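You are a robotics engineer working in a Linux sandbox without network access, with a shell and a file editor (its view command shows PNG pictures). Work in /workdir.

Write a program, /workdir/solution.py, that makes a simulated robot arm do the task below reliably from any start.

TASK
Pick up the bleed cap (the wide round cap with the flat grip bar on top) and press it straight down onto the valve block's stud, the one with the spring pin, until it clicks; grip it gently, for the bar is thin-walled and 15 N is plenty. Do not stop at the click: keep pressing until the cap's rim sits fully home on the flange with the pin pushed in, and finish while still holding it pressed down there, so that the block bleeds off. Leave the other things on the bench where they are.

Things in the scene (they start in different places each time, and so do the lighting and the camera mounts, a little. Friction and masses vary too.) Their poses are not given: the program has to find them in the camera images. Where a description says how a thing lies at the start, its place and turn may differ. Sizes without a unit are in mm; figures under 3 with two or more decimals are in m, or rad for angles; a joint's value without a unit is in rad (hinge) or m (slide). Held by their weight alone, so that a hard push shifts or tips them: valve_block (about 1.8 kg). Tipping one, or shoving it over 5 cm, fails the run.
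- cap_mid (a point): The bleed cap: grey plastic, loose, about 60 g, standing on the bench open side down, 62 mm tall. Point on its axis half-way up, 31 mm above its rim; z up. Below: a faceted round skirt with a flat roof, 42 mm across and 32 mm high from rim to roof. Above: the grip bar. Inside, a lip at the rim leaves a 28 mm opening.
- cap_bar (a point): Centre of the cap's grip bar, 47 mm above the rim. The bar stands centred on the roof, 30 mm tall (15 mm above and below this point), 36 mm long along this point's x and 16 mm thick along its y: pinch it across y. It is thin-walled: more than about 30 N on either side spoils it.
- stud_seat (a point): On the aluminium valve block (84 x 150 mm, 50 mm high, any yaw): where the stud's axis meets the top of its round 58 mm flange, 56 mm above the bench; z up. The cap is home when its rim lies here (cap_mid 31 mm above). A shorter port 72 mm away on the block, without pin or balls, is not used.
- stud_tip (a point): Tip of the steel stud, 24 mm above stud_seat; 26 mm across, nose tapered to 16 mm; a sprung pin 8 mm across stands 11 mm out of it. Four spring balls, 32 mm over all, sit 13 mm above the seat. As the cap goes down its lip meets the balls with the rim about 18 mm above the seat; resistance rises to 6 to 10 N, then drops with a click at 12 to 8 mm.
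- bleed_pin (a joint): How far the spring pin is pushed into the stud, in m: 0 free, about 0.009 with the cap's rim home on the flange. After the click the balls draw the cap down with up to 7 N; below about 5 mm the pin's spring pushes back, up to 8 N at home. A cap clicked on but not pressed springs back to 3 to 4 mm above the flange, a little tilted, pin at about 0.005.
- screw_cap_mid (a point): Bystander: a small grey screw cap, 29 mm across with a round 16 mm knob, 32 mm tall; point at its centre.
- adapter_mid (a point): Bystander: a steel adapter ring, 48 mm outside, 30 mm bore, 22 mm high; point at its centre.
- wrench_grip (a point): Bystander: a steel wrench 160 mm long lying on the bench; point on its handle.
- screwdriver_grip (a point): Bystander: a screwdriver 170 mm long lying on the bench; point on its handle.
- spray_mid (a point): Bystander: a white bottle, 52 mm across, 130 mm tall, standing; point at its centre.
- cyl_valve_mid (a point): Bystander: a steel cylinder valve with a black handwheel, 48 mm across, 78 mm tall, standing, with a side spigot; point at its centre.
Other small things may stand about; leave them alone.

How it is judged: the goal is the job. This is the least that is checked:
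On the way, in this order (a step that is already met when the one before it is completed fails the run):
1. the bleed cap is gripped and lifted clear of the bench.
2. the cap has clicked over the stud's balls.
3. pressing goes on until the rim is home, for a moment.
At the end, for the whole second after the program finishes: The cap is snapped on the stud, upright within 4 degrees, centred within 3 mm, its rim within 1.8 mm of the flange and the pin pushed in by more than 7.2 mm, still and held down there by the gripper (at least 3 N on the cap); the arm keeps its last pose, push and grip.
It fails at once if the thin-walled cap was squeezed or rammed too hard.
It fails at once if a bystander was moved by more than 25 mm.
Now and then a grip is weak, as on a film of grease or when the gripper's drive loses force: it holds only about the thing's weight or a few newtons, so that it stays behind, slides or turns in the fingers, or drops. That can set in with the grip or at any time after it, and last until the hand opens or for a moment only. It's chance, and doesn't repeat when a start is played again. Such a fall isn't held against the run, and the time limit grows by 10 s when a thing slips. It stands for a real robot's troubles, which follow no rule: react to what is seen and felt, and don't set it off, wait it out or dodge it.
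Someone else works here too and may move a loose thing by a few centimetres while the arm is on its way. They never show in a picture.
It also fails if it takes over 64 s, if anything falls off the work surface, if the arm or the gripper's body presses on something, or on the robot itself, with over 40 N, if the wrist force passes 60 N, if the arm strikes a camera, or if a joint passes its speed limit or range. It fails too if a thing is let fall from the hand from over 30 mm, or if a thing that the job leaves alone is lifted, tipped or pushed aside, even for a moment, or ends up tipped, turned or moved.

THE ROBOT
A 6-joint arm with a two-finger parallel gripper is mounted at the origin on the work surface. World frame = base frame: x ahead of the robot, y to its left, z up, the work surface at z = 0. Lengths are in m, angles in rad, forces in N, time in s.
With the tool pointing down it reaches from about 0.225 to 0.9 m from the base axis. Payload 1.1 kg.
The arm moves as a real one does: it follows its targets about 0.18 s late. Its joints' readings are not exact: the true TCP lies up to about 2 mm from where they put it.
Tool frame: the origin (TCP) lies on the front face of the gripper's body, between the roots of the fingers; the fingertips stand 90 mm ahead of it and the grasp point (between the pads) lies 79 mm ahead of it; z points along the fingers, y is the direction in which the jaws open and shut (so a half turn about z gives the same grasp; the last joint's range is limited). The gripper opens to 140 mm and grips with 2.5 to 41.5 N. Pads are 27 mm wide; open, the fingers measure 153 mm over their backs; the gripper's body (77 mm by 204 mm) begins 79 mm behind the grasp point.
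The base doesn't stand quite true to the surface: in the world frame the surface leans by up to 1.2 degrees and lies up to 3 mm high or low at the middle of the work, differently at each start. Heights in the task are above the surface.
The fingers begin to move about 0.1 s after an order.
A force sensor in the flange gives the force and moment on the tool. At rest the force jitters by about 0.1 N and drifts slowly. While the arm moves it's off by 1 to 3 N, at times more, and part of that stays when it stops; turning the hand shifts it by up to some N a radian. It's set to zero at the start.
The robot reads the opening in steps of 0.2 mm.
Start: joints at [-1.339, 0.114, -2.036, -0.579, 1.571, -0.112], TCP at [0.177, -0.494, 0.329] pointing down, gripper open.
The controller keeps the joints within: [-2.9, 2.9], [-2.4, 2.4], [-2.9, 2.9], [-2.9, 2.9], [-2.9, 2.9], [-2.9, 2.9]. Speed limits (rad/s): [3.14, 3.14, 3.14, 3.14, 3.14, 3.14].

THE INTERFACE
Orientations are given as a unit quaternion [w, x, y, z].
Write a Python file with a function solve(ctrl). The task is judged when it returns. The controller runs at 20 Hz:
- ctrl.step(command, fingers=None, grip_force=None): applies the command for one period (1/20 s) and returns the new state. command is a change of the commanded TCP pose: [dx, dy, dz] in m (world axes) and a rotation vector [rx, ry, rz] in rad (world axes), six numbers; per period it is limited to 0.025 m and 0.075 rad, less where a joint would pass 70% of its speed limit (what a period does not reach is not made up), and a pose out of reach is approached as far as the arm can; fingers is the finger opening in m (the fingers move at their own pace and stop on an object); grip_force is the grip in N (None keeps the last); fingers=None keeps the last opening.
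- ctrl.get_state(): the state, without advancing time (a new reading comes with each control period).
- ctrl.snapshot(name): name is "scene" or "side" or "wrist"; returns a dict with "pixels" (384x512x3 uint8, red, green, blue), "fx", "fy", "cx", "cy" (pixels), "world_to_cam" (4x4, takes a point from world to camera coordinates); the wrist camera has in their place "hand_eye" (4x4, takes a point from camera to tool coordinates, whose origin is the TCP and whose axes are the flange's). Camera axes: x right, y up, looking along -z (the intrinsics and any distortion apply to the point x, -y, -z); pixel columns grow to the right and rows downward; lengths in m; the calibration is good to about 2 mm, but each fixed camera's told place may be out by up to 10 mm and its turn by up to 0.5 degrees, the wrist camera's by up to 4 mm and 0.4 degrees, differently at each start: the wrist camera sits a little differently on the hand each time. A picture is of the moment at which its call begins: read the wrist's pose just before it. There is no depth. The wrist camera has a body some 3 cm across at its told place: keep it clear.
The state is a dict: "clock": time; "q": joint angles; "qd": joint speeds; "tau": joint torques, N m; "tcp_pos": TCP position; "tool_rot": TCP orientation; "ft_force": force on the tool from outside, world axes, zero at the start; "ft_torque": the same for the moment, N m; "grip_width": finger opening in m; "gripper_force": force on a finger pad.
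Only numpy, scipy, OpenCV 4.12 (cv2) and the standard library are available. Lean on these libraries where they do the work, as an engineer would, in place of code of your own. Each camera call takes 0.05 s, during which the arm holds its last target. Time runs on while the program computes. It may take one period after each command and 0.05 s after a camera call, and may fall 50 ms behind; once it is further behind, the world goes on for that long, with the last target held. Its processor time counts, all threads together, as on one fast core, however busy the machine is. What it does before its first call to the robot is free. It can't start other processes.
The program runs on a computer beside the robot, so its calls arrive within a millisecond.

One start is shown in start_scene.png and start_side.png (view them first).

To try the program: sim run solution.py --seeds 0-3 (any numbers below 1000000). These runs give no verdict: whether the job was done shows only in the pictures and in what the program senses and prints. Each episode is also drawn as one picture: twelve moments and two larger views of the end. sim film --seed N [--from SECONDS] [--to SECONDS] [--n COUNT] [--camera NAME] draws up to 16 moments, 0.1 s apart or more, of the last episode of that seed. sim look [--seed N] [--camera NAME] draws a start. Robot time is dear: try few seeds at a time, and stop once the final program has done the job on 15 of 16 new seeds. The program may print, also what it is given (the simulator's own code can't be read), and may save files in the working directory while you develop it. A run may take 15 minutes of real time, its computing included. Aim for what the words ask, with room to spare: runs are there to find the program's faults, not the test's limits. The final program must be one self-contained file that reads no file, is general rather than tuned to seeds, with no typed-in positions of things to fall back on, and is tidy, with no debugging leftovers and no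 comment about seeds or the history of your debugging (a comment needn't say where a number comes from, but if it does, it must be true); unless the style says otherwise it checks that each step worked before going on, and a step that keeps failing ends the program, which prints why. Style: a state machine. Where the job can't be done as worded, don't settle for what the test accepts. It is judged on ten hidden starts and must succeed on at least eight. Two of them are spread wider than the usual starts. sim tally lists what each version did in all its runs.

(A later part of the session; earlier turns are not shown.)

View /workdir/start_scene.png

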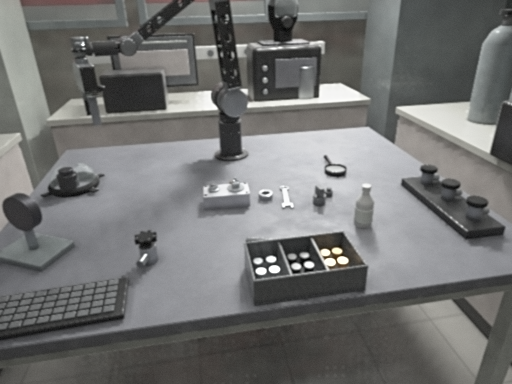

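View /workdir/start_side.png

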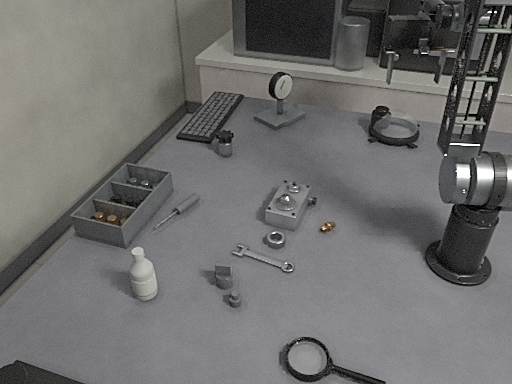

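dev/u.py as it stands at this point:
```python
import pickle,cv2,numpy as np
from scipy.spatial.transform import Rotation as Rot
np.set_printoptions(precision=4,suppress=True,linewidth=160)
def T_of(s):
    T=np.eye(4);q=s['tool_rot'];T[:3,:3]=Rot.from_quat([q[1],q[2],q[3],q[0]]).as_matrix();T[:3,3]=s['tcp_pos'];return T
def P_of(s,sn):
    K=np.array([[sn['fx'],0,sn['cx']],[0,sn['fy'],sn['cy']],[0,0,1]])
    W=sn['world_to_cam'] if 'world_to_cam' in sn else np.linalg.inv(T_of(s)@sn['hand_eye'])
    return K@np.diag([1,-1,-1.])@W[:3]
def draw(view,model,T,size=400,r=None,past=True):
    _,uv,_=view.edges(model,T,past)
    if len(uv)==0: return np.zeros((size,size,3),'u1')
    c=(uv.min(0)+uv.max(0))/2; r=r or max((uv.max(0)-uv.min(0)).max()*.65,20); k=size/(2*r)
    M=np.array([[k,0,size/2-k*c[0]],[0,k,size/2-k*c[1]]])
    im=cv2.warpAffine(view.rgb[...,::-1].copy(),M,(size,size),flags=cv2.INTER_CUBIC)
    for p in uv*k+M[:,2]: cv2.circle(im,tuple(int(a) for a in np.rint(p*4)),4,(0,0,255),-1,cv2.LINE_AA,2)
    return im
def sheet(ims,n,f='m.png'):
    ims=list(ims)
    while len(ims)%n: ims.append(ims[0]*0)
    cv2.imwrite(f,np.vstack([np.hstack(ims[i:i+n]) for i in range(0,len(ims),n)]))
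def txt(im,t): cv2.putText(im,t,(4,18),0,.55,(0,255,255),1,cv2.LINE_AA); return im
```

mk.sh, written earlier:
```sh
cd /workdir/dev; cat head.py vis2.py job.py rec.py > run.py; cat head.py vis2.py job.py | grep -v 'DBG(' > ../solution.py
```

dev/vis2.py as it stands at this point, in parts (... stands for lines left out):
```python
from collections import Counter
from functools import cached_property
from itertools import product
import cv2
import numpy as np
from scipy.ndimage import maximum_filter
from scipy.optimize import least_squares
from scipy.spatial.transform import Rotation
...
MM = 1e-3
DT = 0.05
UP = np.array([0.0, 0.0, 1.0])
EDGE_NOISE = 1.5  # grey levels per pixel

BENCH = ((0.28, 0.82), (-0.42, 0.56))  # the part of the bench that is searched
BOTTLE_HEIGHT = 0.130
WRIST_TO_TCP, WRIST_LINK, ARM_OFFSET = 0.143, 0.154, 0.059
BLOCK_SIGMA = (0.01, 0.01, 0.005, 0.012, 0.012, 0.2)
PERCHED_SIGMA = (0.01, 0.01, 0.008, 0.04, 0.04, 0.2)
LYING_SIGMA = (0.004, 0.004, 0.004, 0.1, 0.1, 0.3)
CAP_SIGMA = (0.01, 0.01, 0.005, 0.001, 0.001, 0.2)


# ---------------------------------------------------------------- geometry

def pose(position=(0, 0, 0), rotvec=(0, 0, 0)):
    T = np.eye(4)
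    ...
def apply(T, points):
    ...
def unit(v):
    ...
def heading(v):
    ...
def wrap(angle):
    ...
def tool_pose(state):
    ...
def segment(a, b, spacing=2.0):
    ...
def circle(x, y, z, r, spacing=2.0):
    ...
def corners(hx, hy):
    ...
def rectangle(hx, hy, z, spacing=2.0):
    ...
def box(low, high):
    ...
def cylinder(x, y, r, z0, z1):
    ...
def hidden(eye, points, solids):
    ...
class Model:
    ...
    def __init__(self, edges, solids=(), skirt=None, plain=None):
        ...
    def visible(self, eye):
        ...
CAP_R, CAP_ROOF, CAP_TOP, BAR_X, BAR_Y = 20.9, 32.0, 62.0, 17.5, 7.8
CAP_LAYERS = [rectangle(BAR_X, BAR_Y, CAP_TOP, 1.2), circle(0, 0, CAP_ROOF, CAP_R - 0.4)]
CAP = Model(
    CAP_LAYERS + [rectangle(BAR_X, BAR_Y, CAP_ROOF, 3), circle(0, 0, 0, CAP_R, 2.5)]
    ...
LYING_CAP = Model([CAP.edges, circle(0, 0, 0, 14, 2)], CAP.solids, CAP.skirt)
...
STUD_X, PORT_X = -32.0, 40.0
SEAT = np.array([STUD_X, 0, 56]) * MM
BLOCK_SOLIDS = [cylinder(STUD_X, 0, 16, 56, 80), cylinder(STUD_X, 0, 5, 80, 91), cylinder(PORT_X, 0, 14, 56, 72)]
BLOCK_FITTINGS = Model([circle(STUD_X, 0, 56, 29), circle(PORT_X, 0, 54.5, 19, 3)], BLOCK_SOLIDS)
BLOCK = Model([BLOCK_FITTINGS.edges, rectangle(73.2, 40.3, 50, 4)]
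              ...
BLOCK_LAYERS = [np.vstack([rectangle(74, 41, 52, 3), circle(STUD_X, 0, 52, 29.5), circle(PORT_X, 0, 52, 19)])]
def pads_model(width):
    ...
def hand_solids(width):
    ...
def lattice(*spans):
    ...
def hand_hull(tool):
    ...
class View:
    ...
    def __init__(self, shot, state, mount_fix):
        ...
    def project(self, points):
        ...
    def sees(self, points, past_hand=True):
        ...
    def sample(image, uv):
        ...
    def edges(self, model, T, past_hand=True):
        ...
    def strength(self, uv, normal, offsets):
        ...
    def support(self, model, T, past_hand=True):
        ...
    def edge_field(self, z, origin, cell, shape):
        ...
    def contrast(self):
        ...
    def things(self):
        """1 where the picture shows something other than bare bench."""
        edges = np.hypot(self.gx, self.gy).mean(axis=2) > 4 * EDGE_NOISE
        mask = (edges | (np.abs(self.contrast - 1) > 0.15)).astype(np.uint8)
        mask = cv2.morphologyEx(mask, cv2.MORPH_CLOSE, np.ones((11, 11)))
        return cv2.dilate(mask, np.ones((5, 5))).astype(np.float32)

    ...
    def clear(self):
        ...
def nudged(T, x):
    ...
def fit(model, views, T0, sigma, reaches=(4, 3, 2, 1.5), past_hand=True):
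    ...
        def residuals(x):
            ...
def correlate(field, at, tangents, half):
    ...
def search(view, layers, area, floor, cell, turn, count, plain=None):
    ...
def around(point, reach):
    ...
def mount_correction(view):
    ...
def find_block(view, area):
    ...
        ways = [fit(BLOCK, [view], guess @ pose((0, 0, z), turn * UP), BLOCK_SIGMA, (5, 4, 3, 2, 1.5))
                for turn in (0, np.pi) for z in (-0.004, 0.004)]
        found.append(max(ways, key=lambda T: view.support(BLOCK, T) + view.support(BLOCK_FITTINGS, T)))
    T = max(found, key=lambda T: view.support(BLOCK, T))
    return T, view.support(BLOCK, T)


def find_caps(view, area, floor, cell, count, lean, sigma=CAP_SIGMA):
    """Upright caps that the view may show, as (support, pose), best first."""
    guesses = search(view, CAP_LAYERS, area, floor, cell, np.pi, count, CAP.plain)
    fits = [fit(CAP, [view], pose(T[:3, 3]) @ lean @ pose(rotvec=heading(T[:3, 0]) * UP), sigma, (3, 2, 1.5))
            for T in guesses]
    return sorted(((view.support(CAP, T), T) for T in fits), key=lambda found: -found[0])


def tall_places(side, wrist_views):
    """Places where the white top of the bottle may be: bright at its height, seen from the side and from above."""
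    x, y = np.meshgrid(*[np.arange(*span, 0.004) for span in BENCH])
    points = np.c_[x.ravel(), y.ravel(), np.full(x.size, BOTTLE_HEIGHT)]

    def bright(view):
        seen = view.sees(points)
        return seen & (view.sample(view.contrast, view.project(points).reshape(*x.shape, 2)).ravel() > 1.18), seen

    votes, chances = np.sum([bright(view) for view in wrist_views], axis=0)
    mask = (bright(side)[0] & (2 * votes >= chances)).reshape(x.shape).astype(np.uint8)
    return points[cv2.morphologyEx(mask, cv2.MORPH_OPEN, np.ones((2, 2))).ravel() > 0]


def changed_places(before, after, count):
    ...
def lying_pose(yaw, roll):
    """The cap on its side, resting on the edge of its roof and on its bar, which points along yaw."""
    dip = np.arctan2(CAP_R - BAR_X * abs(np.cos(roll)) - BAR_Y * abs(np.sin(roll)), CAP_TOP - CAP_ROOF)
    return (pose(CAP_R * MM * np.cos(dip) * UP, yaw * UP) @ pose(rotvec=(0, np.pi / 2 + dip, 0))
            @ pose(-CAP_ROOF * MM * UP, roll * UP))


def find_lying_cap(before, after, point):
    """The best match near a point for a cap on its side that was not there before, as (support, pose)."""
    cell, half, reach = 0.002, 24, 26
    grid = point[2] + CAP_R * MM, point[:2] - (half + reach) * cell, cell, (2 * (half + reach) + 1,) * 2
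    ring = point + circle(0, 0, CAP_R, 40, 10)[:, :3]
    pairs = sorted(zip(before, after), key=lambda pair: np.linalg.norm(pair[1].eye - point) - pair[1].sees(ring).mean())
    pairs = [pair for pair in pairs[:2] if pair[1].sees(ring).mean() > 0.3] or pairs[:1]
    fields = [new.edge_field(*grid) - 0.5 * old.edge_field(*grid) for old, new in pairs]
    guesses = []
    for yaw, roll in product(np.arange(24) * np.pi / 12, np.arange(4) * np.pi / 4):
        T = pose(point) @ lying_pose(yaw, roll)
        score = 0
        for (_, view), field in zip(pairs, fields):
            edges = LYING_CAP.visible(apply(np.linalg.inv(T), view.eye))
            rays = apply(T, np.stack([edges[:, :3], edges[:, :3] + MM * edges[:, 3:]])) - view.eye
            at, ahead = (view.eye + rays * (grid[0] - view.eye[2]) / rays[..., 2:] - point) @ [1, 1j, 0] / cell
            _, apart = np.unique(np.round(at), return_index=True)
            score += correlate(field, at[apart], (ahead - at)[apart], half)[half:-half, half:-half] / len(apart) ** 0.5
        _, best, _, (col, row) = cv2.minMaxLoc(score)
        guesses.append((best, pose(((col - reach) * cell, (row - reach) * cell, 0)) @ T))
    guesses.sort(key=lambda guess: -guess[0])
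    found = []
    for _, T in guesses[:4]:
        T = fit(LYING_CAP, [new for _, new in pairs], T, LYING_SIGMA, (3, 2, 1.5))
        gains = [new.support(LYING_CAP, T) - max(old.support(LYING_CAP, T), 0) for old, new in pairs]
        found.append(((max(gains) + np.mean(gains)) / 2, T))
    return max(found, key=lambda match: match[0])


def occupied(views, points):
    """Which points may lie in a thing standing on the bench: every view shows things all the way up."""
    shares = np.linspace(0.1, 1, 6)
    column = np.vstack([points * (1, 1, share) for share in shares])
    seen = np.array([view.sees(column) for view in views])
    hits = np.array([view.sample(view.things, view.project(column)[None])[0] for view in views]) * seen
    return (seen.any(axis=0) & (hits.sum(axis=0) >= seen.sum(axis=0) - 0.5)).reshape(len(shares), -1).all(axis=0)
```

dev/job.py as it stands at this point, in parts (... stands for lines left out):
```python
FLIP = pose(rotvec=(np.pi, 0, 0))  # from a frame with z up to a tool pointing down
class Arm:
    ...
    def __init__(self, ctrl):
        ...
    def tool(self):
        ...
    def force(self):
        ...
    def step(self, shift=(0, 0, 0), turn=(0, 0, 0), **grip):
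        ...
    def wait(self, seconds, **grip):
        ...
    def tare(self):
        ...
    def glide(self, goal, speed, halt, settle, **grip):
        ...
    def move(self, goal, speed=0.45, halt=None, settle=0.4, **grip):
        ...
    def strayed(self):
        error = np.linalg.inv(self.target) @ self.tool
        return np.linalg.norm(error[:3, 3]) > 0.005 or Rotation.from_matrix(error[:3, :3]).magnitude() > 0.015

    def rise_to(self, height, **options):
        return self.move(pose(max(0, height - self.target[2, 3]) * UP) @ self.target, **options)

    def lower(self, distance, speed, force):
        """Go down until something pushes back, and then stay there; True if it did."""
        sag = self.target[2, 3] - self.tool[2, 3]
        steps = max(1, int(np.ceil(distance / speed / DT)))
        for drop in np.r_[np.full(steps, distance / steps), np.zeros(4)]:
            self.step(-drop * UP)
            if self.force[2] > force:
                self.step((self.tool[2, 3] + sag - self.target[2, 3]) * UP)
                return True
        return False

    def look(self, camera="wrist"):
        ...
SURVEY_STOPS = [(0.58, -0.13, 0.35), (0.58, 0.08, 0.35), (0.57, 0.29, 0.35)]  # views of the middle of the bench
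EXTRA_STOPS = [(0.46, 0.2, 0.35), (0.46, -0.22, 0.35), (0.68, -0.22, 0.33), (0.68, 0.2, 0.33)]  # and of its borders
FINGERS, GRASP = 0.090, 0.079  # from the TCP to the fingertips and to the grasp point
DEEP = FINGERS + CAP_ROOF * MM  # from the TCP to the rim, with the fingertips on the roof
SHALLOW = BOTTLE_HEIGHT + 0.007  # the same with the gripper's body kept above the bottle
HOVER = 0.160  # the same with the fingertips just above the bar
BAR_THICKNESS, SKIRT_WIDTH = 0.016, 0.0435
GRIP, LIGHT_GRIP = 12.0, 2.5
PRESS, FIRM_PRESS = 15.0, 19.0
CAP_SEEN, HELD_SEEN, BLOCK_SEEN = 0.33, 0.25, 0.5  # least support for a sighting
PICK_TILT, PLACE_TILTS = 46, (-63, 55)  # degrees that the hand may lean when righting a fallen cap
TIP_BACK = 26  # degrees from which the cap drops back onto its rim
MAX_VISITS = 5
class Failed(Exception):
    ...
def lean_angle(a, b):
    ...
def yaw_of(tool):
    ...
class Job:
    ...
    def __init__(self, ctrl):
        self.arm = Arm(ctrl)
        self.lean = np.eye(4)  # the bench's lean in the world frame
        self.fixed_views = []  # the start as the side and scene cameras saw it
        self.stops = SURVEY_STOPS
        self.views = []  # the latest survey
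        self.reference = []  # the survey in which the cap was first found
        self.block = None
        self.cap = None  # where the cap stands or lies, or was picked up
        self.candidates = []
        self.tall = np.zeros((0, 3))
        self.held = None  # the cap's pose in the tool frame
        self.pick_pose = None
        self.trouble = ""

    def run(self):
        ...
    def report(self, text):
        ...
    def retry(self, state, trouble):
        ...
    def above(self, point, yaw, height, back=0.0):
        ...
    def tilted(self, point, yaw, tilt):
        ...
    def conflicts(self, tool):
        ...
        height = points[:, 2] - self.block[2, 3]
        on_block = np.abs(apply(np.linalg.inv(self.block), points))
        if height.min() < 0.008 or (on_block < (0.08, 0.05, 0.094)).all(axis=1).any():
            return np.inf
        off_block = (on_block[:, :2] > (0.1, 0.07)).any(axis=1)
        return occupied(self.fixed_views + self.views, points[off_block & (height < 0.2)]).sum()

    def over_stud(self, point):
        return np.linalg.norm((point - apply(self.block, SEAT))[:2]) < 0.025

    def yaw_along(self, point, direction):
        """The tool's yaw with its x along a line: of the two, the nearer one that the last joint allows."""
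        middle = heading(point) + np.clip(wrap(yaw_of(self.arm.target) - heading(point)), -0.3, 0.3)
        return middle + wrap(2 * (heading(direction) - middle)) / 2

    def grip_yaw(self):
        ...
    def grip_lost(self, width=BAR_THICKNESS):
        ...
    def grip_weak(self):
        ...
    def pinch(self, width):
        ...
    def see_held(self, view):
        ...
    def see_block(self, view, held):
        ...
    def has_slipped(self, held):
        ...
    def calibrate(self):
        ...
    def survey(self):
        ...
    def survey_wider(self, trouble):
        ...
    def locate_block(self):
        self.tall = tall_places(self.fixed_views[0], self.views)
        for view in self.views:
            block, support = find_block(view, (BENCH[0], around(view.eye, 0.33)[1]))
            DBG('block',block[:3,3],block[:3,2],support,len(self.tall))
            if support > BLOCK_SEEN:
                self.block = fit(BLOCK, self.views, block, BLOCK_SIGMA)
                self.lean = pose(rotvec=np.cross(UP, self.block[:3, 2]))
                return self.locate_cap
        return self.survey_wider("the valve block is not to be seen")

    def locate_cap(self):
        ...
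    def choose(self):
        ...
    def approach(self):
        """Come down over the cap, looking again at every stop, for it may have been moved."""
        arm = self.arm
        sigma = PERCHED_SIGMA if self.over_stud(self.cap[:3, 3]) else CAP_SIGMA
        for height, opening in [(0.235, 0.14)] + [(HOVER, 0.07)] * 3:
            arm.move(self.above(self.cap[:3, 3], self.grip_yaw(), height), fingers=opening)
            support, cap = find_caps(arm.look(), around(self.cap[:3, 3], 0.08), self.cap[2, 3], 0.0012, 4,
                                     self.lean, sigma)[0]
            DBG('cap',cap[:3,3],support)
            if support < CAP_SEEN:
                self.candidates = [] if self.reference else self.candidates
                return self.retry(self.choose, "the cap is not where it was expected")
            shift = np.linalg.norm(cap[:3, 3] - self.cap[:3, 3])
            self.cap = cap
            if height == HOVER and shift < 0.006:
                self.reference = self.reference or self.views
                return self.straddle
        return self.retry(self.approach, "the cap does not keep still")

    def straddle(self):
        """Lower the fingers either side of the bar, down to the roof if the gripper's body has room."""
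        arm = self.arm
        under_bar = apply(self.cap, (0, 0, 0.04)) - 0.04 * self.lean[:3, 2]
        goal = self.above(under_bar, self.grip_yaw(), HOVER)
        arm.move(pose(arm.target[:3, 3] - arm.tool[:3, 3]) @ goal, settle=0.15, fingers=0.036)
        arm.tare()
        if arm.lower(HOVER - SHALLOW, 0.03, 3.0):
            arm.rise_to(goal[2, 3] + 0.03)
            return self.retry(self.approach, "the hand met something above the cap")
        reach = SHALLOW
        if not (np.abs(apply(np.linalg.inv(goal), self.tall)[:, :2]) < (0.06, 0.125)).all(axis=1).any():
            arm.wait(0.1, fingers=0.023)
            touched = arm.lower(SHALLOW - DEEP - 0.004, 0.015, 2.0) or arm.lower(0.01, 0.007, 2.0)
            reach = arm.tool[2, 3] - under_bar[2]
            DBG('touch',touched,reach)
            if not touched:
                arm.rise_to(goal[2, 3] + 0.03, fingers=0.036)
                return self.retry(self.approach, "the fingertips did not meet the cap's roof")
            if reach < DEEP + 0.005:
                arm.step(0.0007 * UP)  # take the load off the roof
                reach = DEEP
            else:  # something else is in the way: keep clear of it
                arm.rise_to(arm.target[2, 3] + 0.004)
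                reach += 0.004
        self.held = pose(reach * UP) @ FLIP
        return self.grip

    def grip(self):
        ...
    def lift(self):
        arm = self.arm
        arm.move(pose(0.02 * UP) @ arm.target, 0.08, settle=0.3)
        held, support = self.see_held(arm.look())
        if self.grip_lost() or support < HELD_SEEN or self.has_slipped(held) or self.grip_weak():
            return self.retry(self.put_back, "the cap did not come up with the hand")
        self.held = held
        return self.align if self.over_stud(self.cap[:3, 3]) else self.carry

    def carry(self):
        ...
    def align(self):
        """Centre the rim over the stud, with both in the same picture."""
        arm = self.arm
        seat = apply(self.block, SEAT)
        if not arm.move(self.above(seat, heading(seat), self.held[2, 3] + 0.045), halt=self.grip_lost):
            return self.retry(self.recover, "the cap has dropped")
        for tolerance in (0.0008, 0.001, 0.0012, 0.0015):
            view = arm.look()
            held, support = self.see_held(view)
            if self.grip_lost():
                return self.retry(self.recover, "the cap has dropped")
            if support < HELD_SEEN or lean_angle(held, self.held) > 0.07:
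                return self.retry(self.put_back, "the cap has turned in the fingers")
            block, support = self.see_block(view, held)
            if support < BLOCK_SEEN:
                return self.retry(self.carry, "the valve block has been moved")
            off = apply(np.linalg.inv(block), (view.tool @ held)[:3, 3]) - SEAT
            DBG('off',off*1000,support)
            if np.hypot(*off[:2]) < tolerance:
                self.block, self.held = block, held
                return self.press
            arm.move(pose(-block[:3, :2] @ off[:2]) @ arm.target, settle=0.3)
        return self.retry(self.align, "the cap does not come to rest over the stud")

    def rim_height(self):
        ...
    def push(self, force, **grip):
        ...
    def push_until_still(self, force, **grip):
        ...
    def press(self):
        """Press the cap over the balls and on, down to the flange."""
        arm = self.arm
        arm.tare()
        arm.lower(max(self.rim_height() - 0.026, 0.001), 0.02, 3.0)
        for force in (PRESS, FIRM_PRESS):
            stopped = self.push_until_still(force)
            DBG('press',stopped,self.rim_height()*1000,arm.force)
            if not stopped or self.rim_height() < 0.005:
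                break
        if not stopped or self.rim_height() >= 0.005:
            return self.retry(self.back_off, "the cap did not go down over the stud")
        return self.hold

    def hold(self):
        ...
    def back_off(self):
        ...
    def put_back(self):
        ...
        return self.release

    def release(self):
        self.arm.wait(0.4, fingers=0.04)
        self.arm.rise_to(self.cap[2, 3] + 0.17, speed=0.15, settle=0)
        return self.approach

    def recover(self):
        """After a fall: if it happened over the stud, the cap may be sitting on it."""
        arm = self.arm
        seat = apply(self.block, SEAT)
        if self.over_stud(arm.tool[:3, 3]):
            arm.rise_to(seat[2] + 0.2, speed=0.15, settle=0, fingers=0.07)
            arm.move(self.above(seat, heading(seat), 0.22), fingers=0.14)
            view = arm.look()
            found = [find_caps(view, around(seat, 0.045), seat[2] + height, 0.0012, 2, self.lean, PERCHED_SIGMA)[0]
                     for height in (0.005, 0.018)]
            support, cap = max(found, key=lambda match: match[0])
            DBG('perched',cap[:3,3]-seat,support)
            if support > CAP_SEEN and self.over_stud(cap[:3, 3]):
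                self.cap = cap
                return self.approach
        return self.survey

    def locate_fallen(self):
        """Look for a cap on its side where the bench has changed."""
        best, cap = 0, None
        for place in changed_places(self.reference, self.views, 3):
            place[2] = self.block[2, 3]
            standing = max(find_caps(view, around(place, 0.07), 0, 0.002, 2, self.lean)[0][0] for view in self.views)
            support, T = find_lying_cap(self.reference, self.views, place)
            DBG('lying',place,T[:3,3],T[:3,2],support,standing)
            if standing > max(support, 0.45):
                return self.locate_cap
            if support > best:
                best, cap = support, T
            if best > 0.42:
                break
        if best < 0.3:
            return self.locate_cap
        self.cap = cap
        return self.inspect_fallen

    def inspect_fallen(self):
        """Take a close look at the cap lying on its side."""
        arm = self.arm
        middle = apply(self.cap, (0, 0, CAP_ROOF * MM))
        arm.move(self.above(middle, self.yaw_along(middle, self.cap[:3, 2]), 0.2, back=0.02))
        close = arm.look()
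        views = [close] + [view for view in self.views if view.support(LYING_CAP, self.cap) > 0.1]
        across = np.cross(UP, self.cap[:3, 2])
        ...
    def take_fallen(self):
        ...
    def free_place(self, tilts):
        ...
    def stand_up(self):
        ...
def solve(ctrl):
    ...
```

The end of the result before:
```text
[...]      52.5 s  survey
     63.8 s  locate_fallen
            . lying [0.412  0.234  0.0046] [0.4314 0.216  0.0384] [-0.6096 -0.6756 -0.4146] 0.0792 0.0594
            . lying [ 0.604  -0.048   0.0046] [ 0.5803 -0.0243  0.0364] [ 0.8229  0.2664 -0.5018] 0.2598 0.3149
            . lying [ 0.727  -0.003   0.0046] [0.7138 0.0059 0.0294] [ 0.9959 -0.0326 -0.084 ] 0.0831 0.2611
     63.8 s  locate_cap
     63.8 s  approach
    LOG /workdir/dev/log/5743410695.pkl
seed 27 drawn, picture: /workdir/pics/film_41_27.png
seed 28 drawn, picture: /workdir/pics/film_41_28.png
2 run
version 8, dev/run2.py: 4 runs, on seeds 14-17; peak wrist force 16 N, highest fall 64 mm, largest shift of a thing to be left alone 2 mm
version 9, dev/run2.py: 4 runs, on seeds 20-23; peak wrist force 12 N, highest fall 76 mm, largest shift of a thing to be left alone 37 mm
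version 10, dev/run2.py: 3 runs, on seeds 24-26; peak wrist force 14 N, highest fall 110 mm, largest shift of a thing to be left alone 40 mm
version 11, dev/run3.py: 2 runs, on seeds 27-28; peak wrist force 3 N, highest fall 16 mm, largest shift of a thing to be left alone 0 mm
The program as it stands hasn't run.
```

```bash
cd /workdir/dev; cat > t17.py <<'E'
from u import *; from run import *
I=[]
for f in ['5623411635','5654335485','5663277795','5362023809','5446038067','5410052651','5404320042']:
    D,L=pickle.load(open(f'log/{f}.pkl','rb'))
    S=[d for d in D[3:] if d[1]['tcp_pos'][2]>.33]
    mid=[d for d in S if abs(d[1]['tcp_pos'][1]-.08)<.03]
    I+=[mid[0][2]['pixels'][...,::-1],mid[1][2]['pixels'][...,::-1]]
sheet(I,4,'../m.png')
I=[]
for f in ['5728021854','5743410695']:
    D,L=pickle.load(open(f'log/{f}.pkl','rb'))
    d=[d for d in D if 20.5<d[1]['clock']<23][0]
    I.append(cv2.resize(d[2]['pixels'][80:300,140:400,::-1],None,fx=3,fy=3,interpolation=cv2.INTER_CUBIC))
sheet(I,2,'../m2.png')
E
python3 t17.py
```

View /workdir/m.png

View /workdir/m2.png

View /workdir/pics/film_39_25.png

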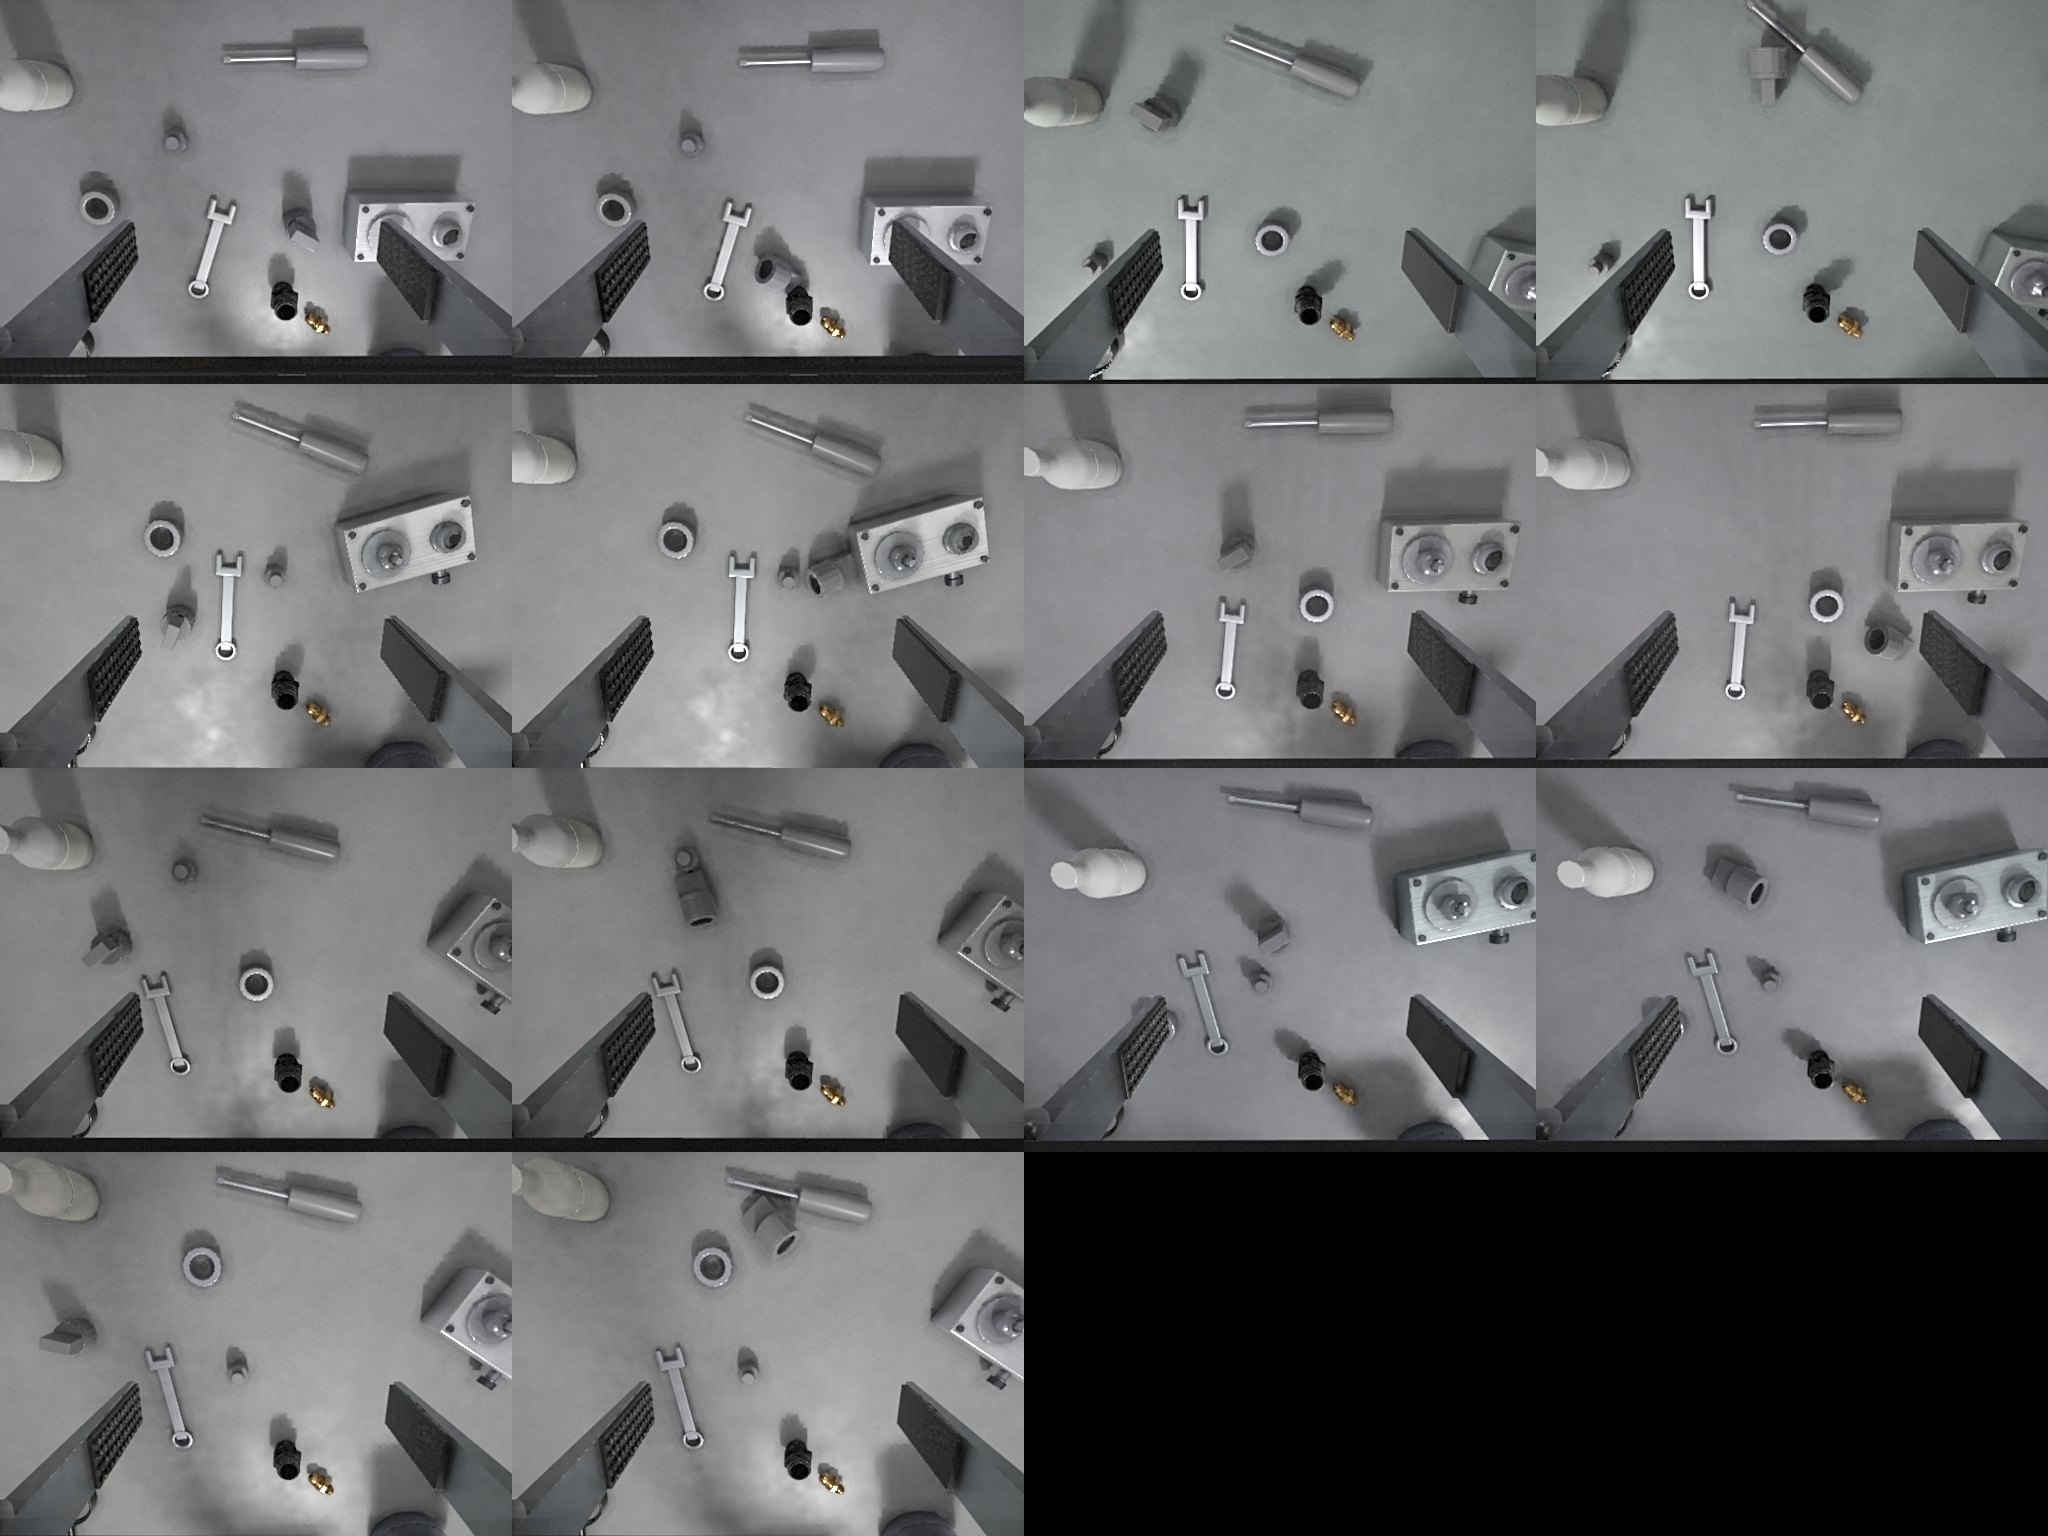

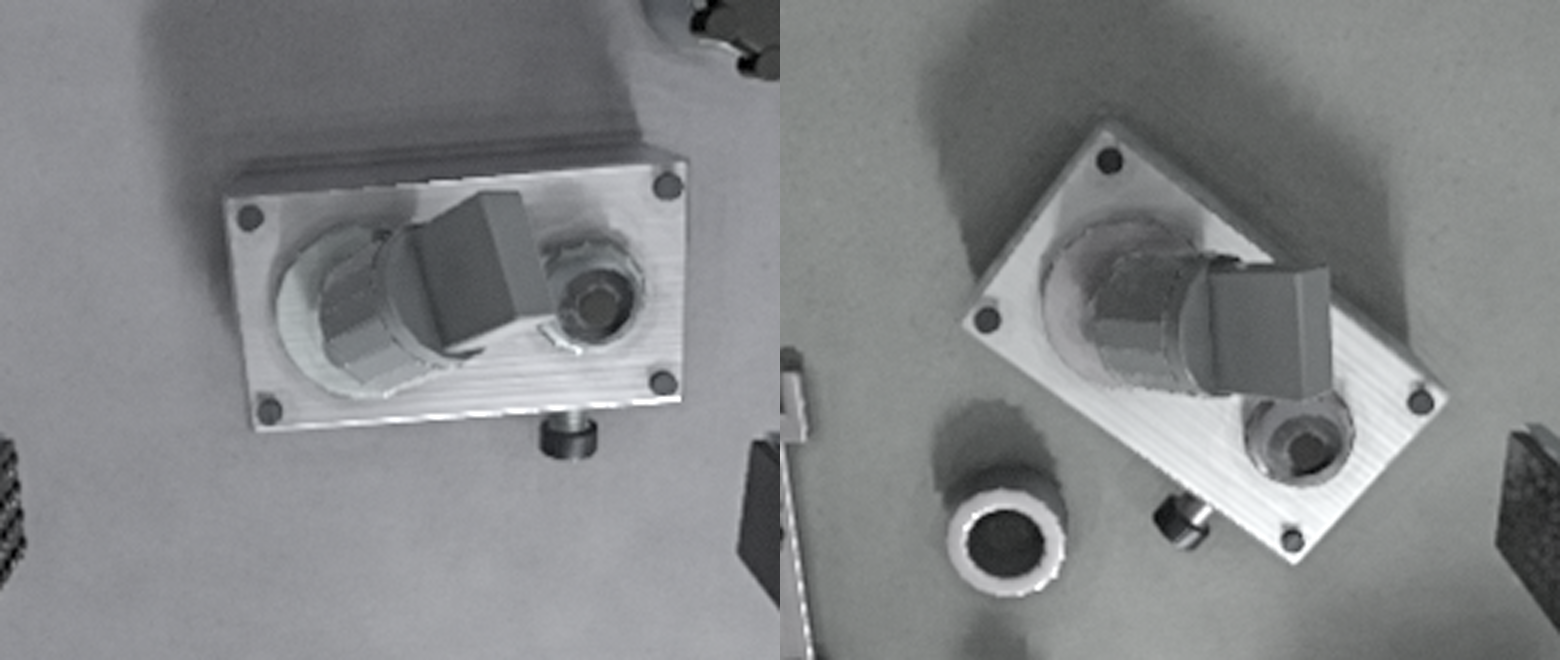

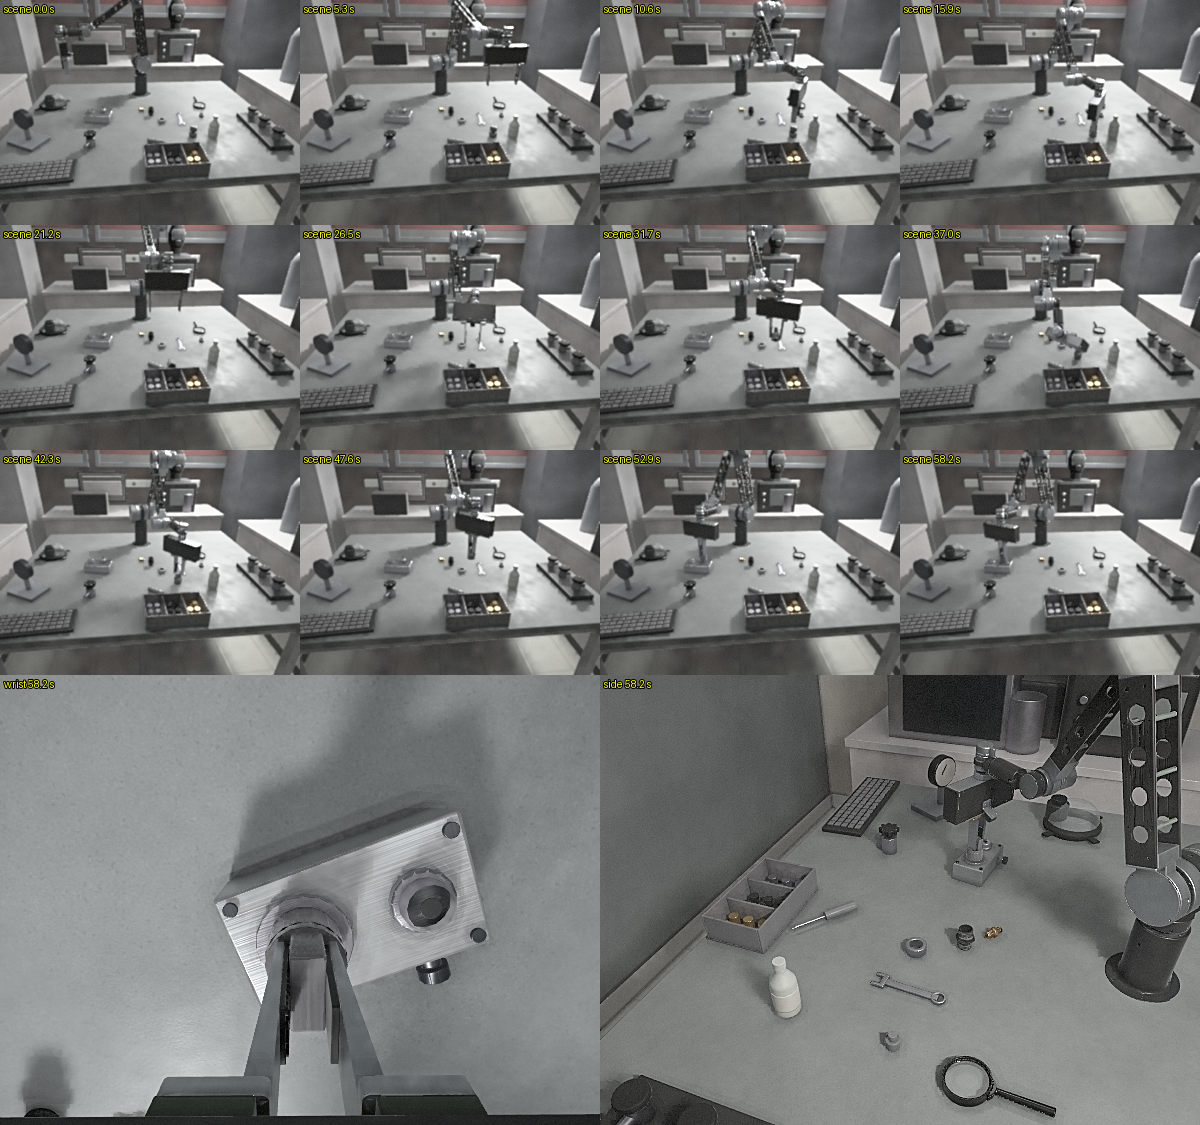

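```bash
cd /workdir/dev; python3 - <<'E'
s=open('vis2.py').read()
s=s.replace("(edges | (np.abs(self.contrast - 1) > 0.15))","(edges | (self.contrast < 0.7) | (self.contrast > 1.3))").replace("np.ones((11, 11))","np.ones((15, 15))")
s=s.replace("def tall_places(side, wrist_views):","def tall_places(side, scene, wrist_views):").replace("bright at its height, seen from the side and from above.","bright at its height in several views.")
s=s.replace("    mask = (bright(side)[0] & (2 * votes >= chances)).reshape(x.shape).astype(np.uint8)\n","""    ahead = maximum_filter(bright(scene)[0].reshape(x.shape), 7).ravel()
    mask = (bright(side)[0] & ahead & (2 * votes >= chances)).reshape(x.shape).astype(np.uint8)
""")
a=s.index("def find_lying_cap(");b=s.index("def occupied")
s=s[:a]+'''def match_poses(views, backgrounds, poses, centre, reach, count):
    """Shift each pose of the cap about in the level of a centre point; the few that match the views best.

    Edges that a view's background (an earlier view from the same place, or None) shows too count for less."""
    cell, half = 0.002, 24
    reach = int(reach / cell)
    grid = centre[2], centre[:2] - (half + reach) * cell, cell, (2 * (half + reach) + 1,) * 2
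    fields = [new.edge_field(*grid) - (0.5 * old.edge_field(*grid) if old else 0) for new, old in zip(views, backgrounds)]
    matches = []
    for T in poses:
        score = 0
        for view, field in zip(views, fields):
            edges = FALLEN_CAP.visible(apply(np.linalg.inv(T), view.eye))
            rays = apply(T, np.stack([edges[:, :3], edges[:, :3] + MM * edges[:, 3:]])) - view.eye
            at, ahead = (view.eye + rays * (centre[2] - view.eye[2]) / rays[..., 2:] - centre) @ [1, 1j, 0] / cell
            _, apart = np.unique(np.round(at), return_index=True)
            score += correlate(field, at[apart], (ahead - at)[apart], half)[half:-half, half:-half] / len(apart) ** 0.5
        _, best, _, (col, row) = cv2.minMaxLoc(score)
        matches.append((best, pose(((col - reach) * cell, (row - reach) * cell, 0)) @ T))
    matches.sort(key=lambda match: -match[0])
    return [fit(FALLEN_CAP, views, T, FALLEN_SIGMA, (3, 2, 1.5)) for _, T in matches[:count]]


def find_lying_cap(before, after, point):
    """The best match near a point for a cap on its side that was not there before, as (support, pose)."""
    ring = point + circle(0, 0, CAP_R, 40, 10)[:, :3]
    pairs = sorted(zip(after, before), key=lambda pair: np.linalg.norm(pair[0].eye - point) - pair[0].sees(ring).mean())
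    pairs = [pair for pair in pairs[:2] if pair[0].sees(ring).mean() > 0.3] or pairs[:1]
    poses = [pose(point) @ lying_pose(yaw, roll)
             for yaw, roll in product(np.arange(24) * np.pi / 12, np.arange(4) * np.pi / 4)]
    found = []
    for T in match_poses(*zip(*pairs), poses, point + CAP_R * MM * UP, 0.052, 4):
        gains = [new.support(FALLEN_CAP, T) - max(old.support(FALLEN_CAP, T), 0) for new, old in pairs]
        found.append(((max(gains) + np.mean(gains)) / 2, T))
    return max(found, key=lambda match: match[0])


def find_perched_cap(view, seat):
    """The best match for a cap that hangs on the stud, however tilted, as (support, pose)."""
    tips = [(0, 0, 0)] + [tilt * np.array([np.cos(way), np.sin(way), 0])
                          for tilt, way in product((0.22, 0.45, 0.68), np.arange(12) * np.pi / 6)]
    poses = [pose(seat + 0.016 * UP, tip) @ pose(rotvec=yaw * UP)
             for tip, yaw in product(tips, np.arange(12) * np.pi / 12)]
    fits = match_poses([view], [None], poses, seat + 0.016 * UP + 0.03 * UP, 0.016, 8, half=36)
    return max(((view.support(CAP, T), T) for T in fits), key=lambda match: match[0])


'''+s[b:]
s=s.replace(", 0.016, 8, half=36)",", 0.016, 8)").replace("seat + 0.016 * UP + 0.03 * UP","seat + 0.046 * UP").replace("cell, half = 0.002, 24","cell, half = 0.002, 32")
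s=s.replace("LYING_CAP","FALLEN_CAP").replace("LYING_SIGMA","FALLEN_SIGMA").replace("PERCHED_SIGMA = (0.01, 0.01, 0.008, 0.04, 0.04, 0.2)\n","")
s=s.replace(", lean, sigma=CAP_SIGMA):",", lean):").replace("UP), sigma, (3, 2, 1.5))","UP), CAP_SIGMA, (3, 2, 1.5))")
open('vis2.py','w').write(s)

s=open('job.py').read().replace("LYING_CAP","FALLEN_CAP").replace("LYING_SIGMA","FALLEN_SIGMA")
s=s.replace("tall_places(self.fixed_views[0],","tall_places(*self.fixed_views,")
s=s.replace("        sigma = PERCHED_SIGMA if self.over_stud(self.cap[:3, 3]) else CAP_SIGMA\n","")
s=s.replace('''            support, cap = find_caps(arm.look(), around(self.cap[:3, 3], 0.08), self.cap[2, 3], 0.0012, 4,
                                     self.lean, sigma)[0]''','''            support, cap = find_caps(arm.look(), around(self.cap[:3, 3], 0.08), self.cap[2, 3], 0.0012, 4, self.lean)[0]''')
s=s.replace('''        under_bar = apply(self.cap, (0, 0, 0.04)) - 0.04 * self.lean[:3, 2]
        goal = self.above(under_bar,''','''        goal = self.above(self.cap[:3, 3],''').replace("under_bar[2]","self.cap[2, 3]")
s=s.replace("return self.align if self.over_stud(self.cap[:3, 3]) else self.carry","return self.carry")
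s=s.replace("self.held[2, 3] + 0.045), halt","self.held[2, 3] + 0.042), halt")
s=s.replace("def lower(self, distance, speed, force):","def lower(self, distance, speed, force, halt=None):").replace("if self.force[2] > force:","if self.force[2] > force or (halt and halt()):").replace("Go down until something pushes back, and then stay there; True if it did.","Go down until something pushes back (or halt() says so), and stay there; True if so.")
s=s.replace("0.001), 0.02, 3.0)","0.001), 0.02, 3.0, self.grip_lost)")
a=s.index("    def recover(self)");b=s.index("    def locate_fallen")
s=s[:a]+'''    def recover(self):
        """After a fall: if it happened at the stud, the cap may be hanging on it."""
        arm = self.arm
        seat = apply(self.block, SEAT)
        if np.linalg.norm((arm.tool[:3, 3] - seat)[:2]) > 0.04:
            return self.survey
        arm.rise_to(seat[2] + 0.2, speed=0.15, settle=0)
        arm.move(self.above(seat, heading(seat), 0.22), fingers=0.14)
        self.perch_view = arm.look()
        support, self.perched = find_perched_cap(self.perch_view, seat)
        DBG('perched',self.perched[:3,3]-seat,self.perched[:3,2],support)
        return self.take_perched if support > CAP_SEEN else self.survey

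    def take_perched(self):
        """Take the cap off the stud by its bar, coming at it along its own axis."""
        arm = self.arm
        cap, reach = self.perched, DEEP + 0.008
        if np.cos(self.yaw_along(cap[:3, 3], cap[:3, 0]) - heading(cap[:3, 0])) < 0:
            cap = cap @ pose(rotvec=np.pi * UP)
        arm.move(cap @ pose(0.175 * UP) @ FLIP, 0.2, fingers=0.07)
        view = arm.look()
        fits = [fit(CAP, [self.perch_view, view], pose(z * UP) @ cap, FALLEN_SIGMA, (6, 4, 2, 1.5))
                for z in (-0.006, 0, 0.006)]
        cap = max(fits, key=lambda T: view.support(CAP, T))
        DBG('perched',cap[:3,3]-apply(self.block,SEAT),cap[:3,2],view.support(CAP,cap))
        arm.move(cap @ pose(HOVER * UP) @ FLIP, settle=0.1, fingers=0.044)
        arm.tare()
        if not (arm.move(cap @ pose(reach * UP) @ FLIP, 0.03, lambda: np.linalg.norm(arm.force) > 4)
                and self.pinch(BAR_THICKNESS)):
            arm.move(cap @ pose(0.175 * UP) @ FLIP, 0.1, fingers=0.044)
            arm.move(self.above(cap[:3, 3], yaw_of(arm.target), 0.2))
            return self.retry(self.recover, "the fingers did not get hold of the cap on the stud")
        self.held = pose(reach * UP) @ FLIP
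        arm.move(pose(0.02 * UP + 0.015 * cap[:3, 2]) @ arm.target, 0.05, settle=0)
        arm.move(self.above(apply(self.block, SEAT), yaw_of(arm.target), reach + 0.055), 0.15)
        self.held, _ = self.see_held(arm.look())
        return self.align

'''+s[b:]
a=s.index("    def over_stud");b=s.index("    def yaw_along");s=s[:a]+s[b:]
s=s.replace("        self.pick_pose = None\n","        self.pick_pose = None\n        self.perched = self.perch_view = None  # the cap after a fall onto the stud, and the view of it\n")
open('job.py','w').write(s)
E
sh mk.sh
cat > t18.py <<'E'
from u import *; from run import *; import glob,time
I=[]
for f in ['5728021854','5743410695']:
    D,L=pickle.load(open(f'log/{f}.pkl','rb'));F,_=mount_correction(View(D[2][2],D[2][1],np.eye(4)))
    B=find_block(View(D[3][2],D[3][1],F),(BENCH[0],(-.45,.2)))[0];seat=apply(B,SEAT)
    d=[d for d in D if 20.5<d[1]['clock']<23][0];v=View(d[2],d[1],F);t=time.time()
    s,T=find_perched_cap(v,seat);print(s,T[:3,3]-seat,T[:3,2],time.time()-t);I.append(draw(v,CAP,T))
    v=View(D[3][2],D[3][1],F);print(' empty',find_perched_cap(v,seat)[0])
for f in sorted(glob.glob('log/5[3-7]*.pkl')):
    D,L=pickle.load(open(f,'rb'));F,_=mount_correction(View(D[2][2],D[2][1],np.eye(4)));V=[View(d[2],d[1],F) for d in D[:6]]
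    t=tall_places(V[0],V[1],V[3:6]);print(f,len(t))
    x,y=np.meshgrid(np.arange(.1,.9,.004),np.arange(-.4,.5,.004));im=np.zeros((*x.shape,3),'u1')
    for z,c in((.03,70),(.06,130),(.1,190),(.16,255)):
        P=np.c_[x.ravel(),y.ravel(),x.ravel()*0+z];im[np.concatenate([occupied(V[:2]+V[3:],p) for p in np.array_split(P,12)]).reshape(x.shape)]=c
    for p in t: im[int((p[1]+.4)/.004),int((p[0]-.1)/.004)]=(0,0,255)
    I.append(txt(cv2.resize(im,(400,400)),f[4:]))
sheet(I,4,'../m.png')
E
python3 t18.py
```

View /workdir/m.png

```text
0.599396046618655 [-0.0014 -0.0033  0.016 ] [ 0.2876 -0.6719  0.6826] 1.0827667713165283
 empty 0.011401385035305966
0.3773131275324348 [ 0.0032 -0.0011  0.0161] [ 0.0502 -0.5894  0.8063] 1.0957438945770264
 empty 0.10956455389415243
log/5362023809.pkl 242
log/5404320042.pkl 393
log/5410052651.pkl 662
log/5446038067.pkl 538
log/5623411635.pkl 478
log/5654335485.pkl 8
log/5663277795.pkl 182
log/5728021854.pkl 155
log/5743410695.pkl 372
```

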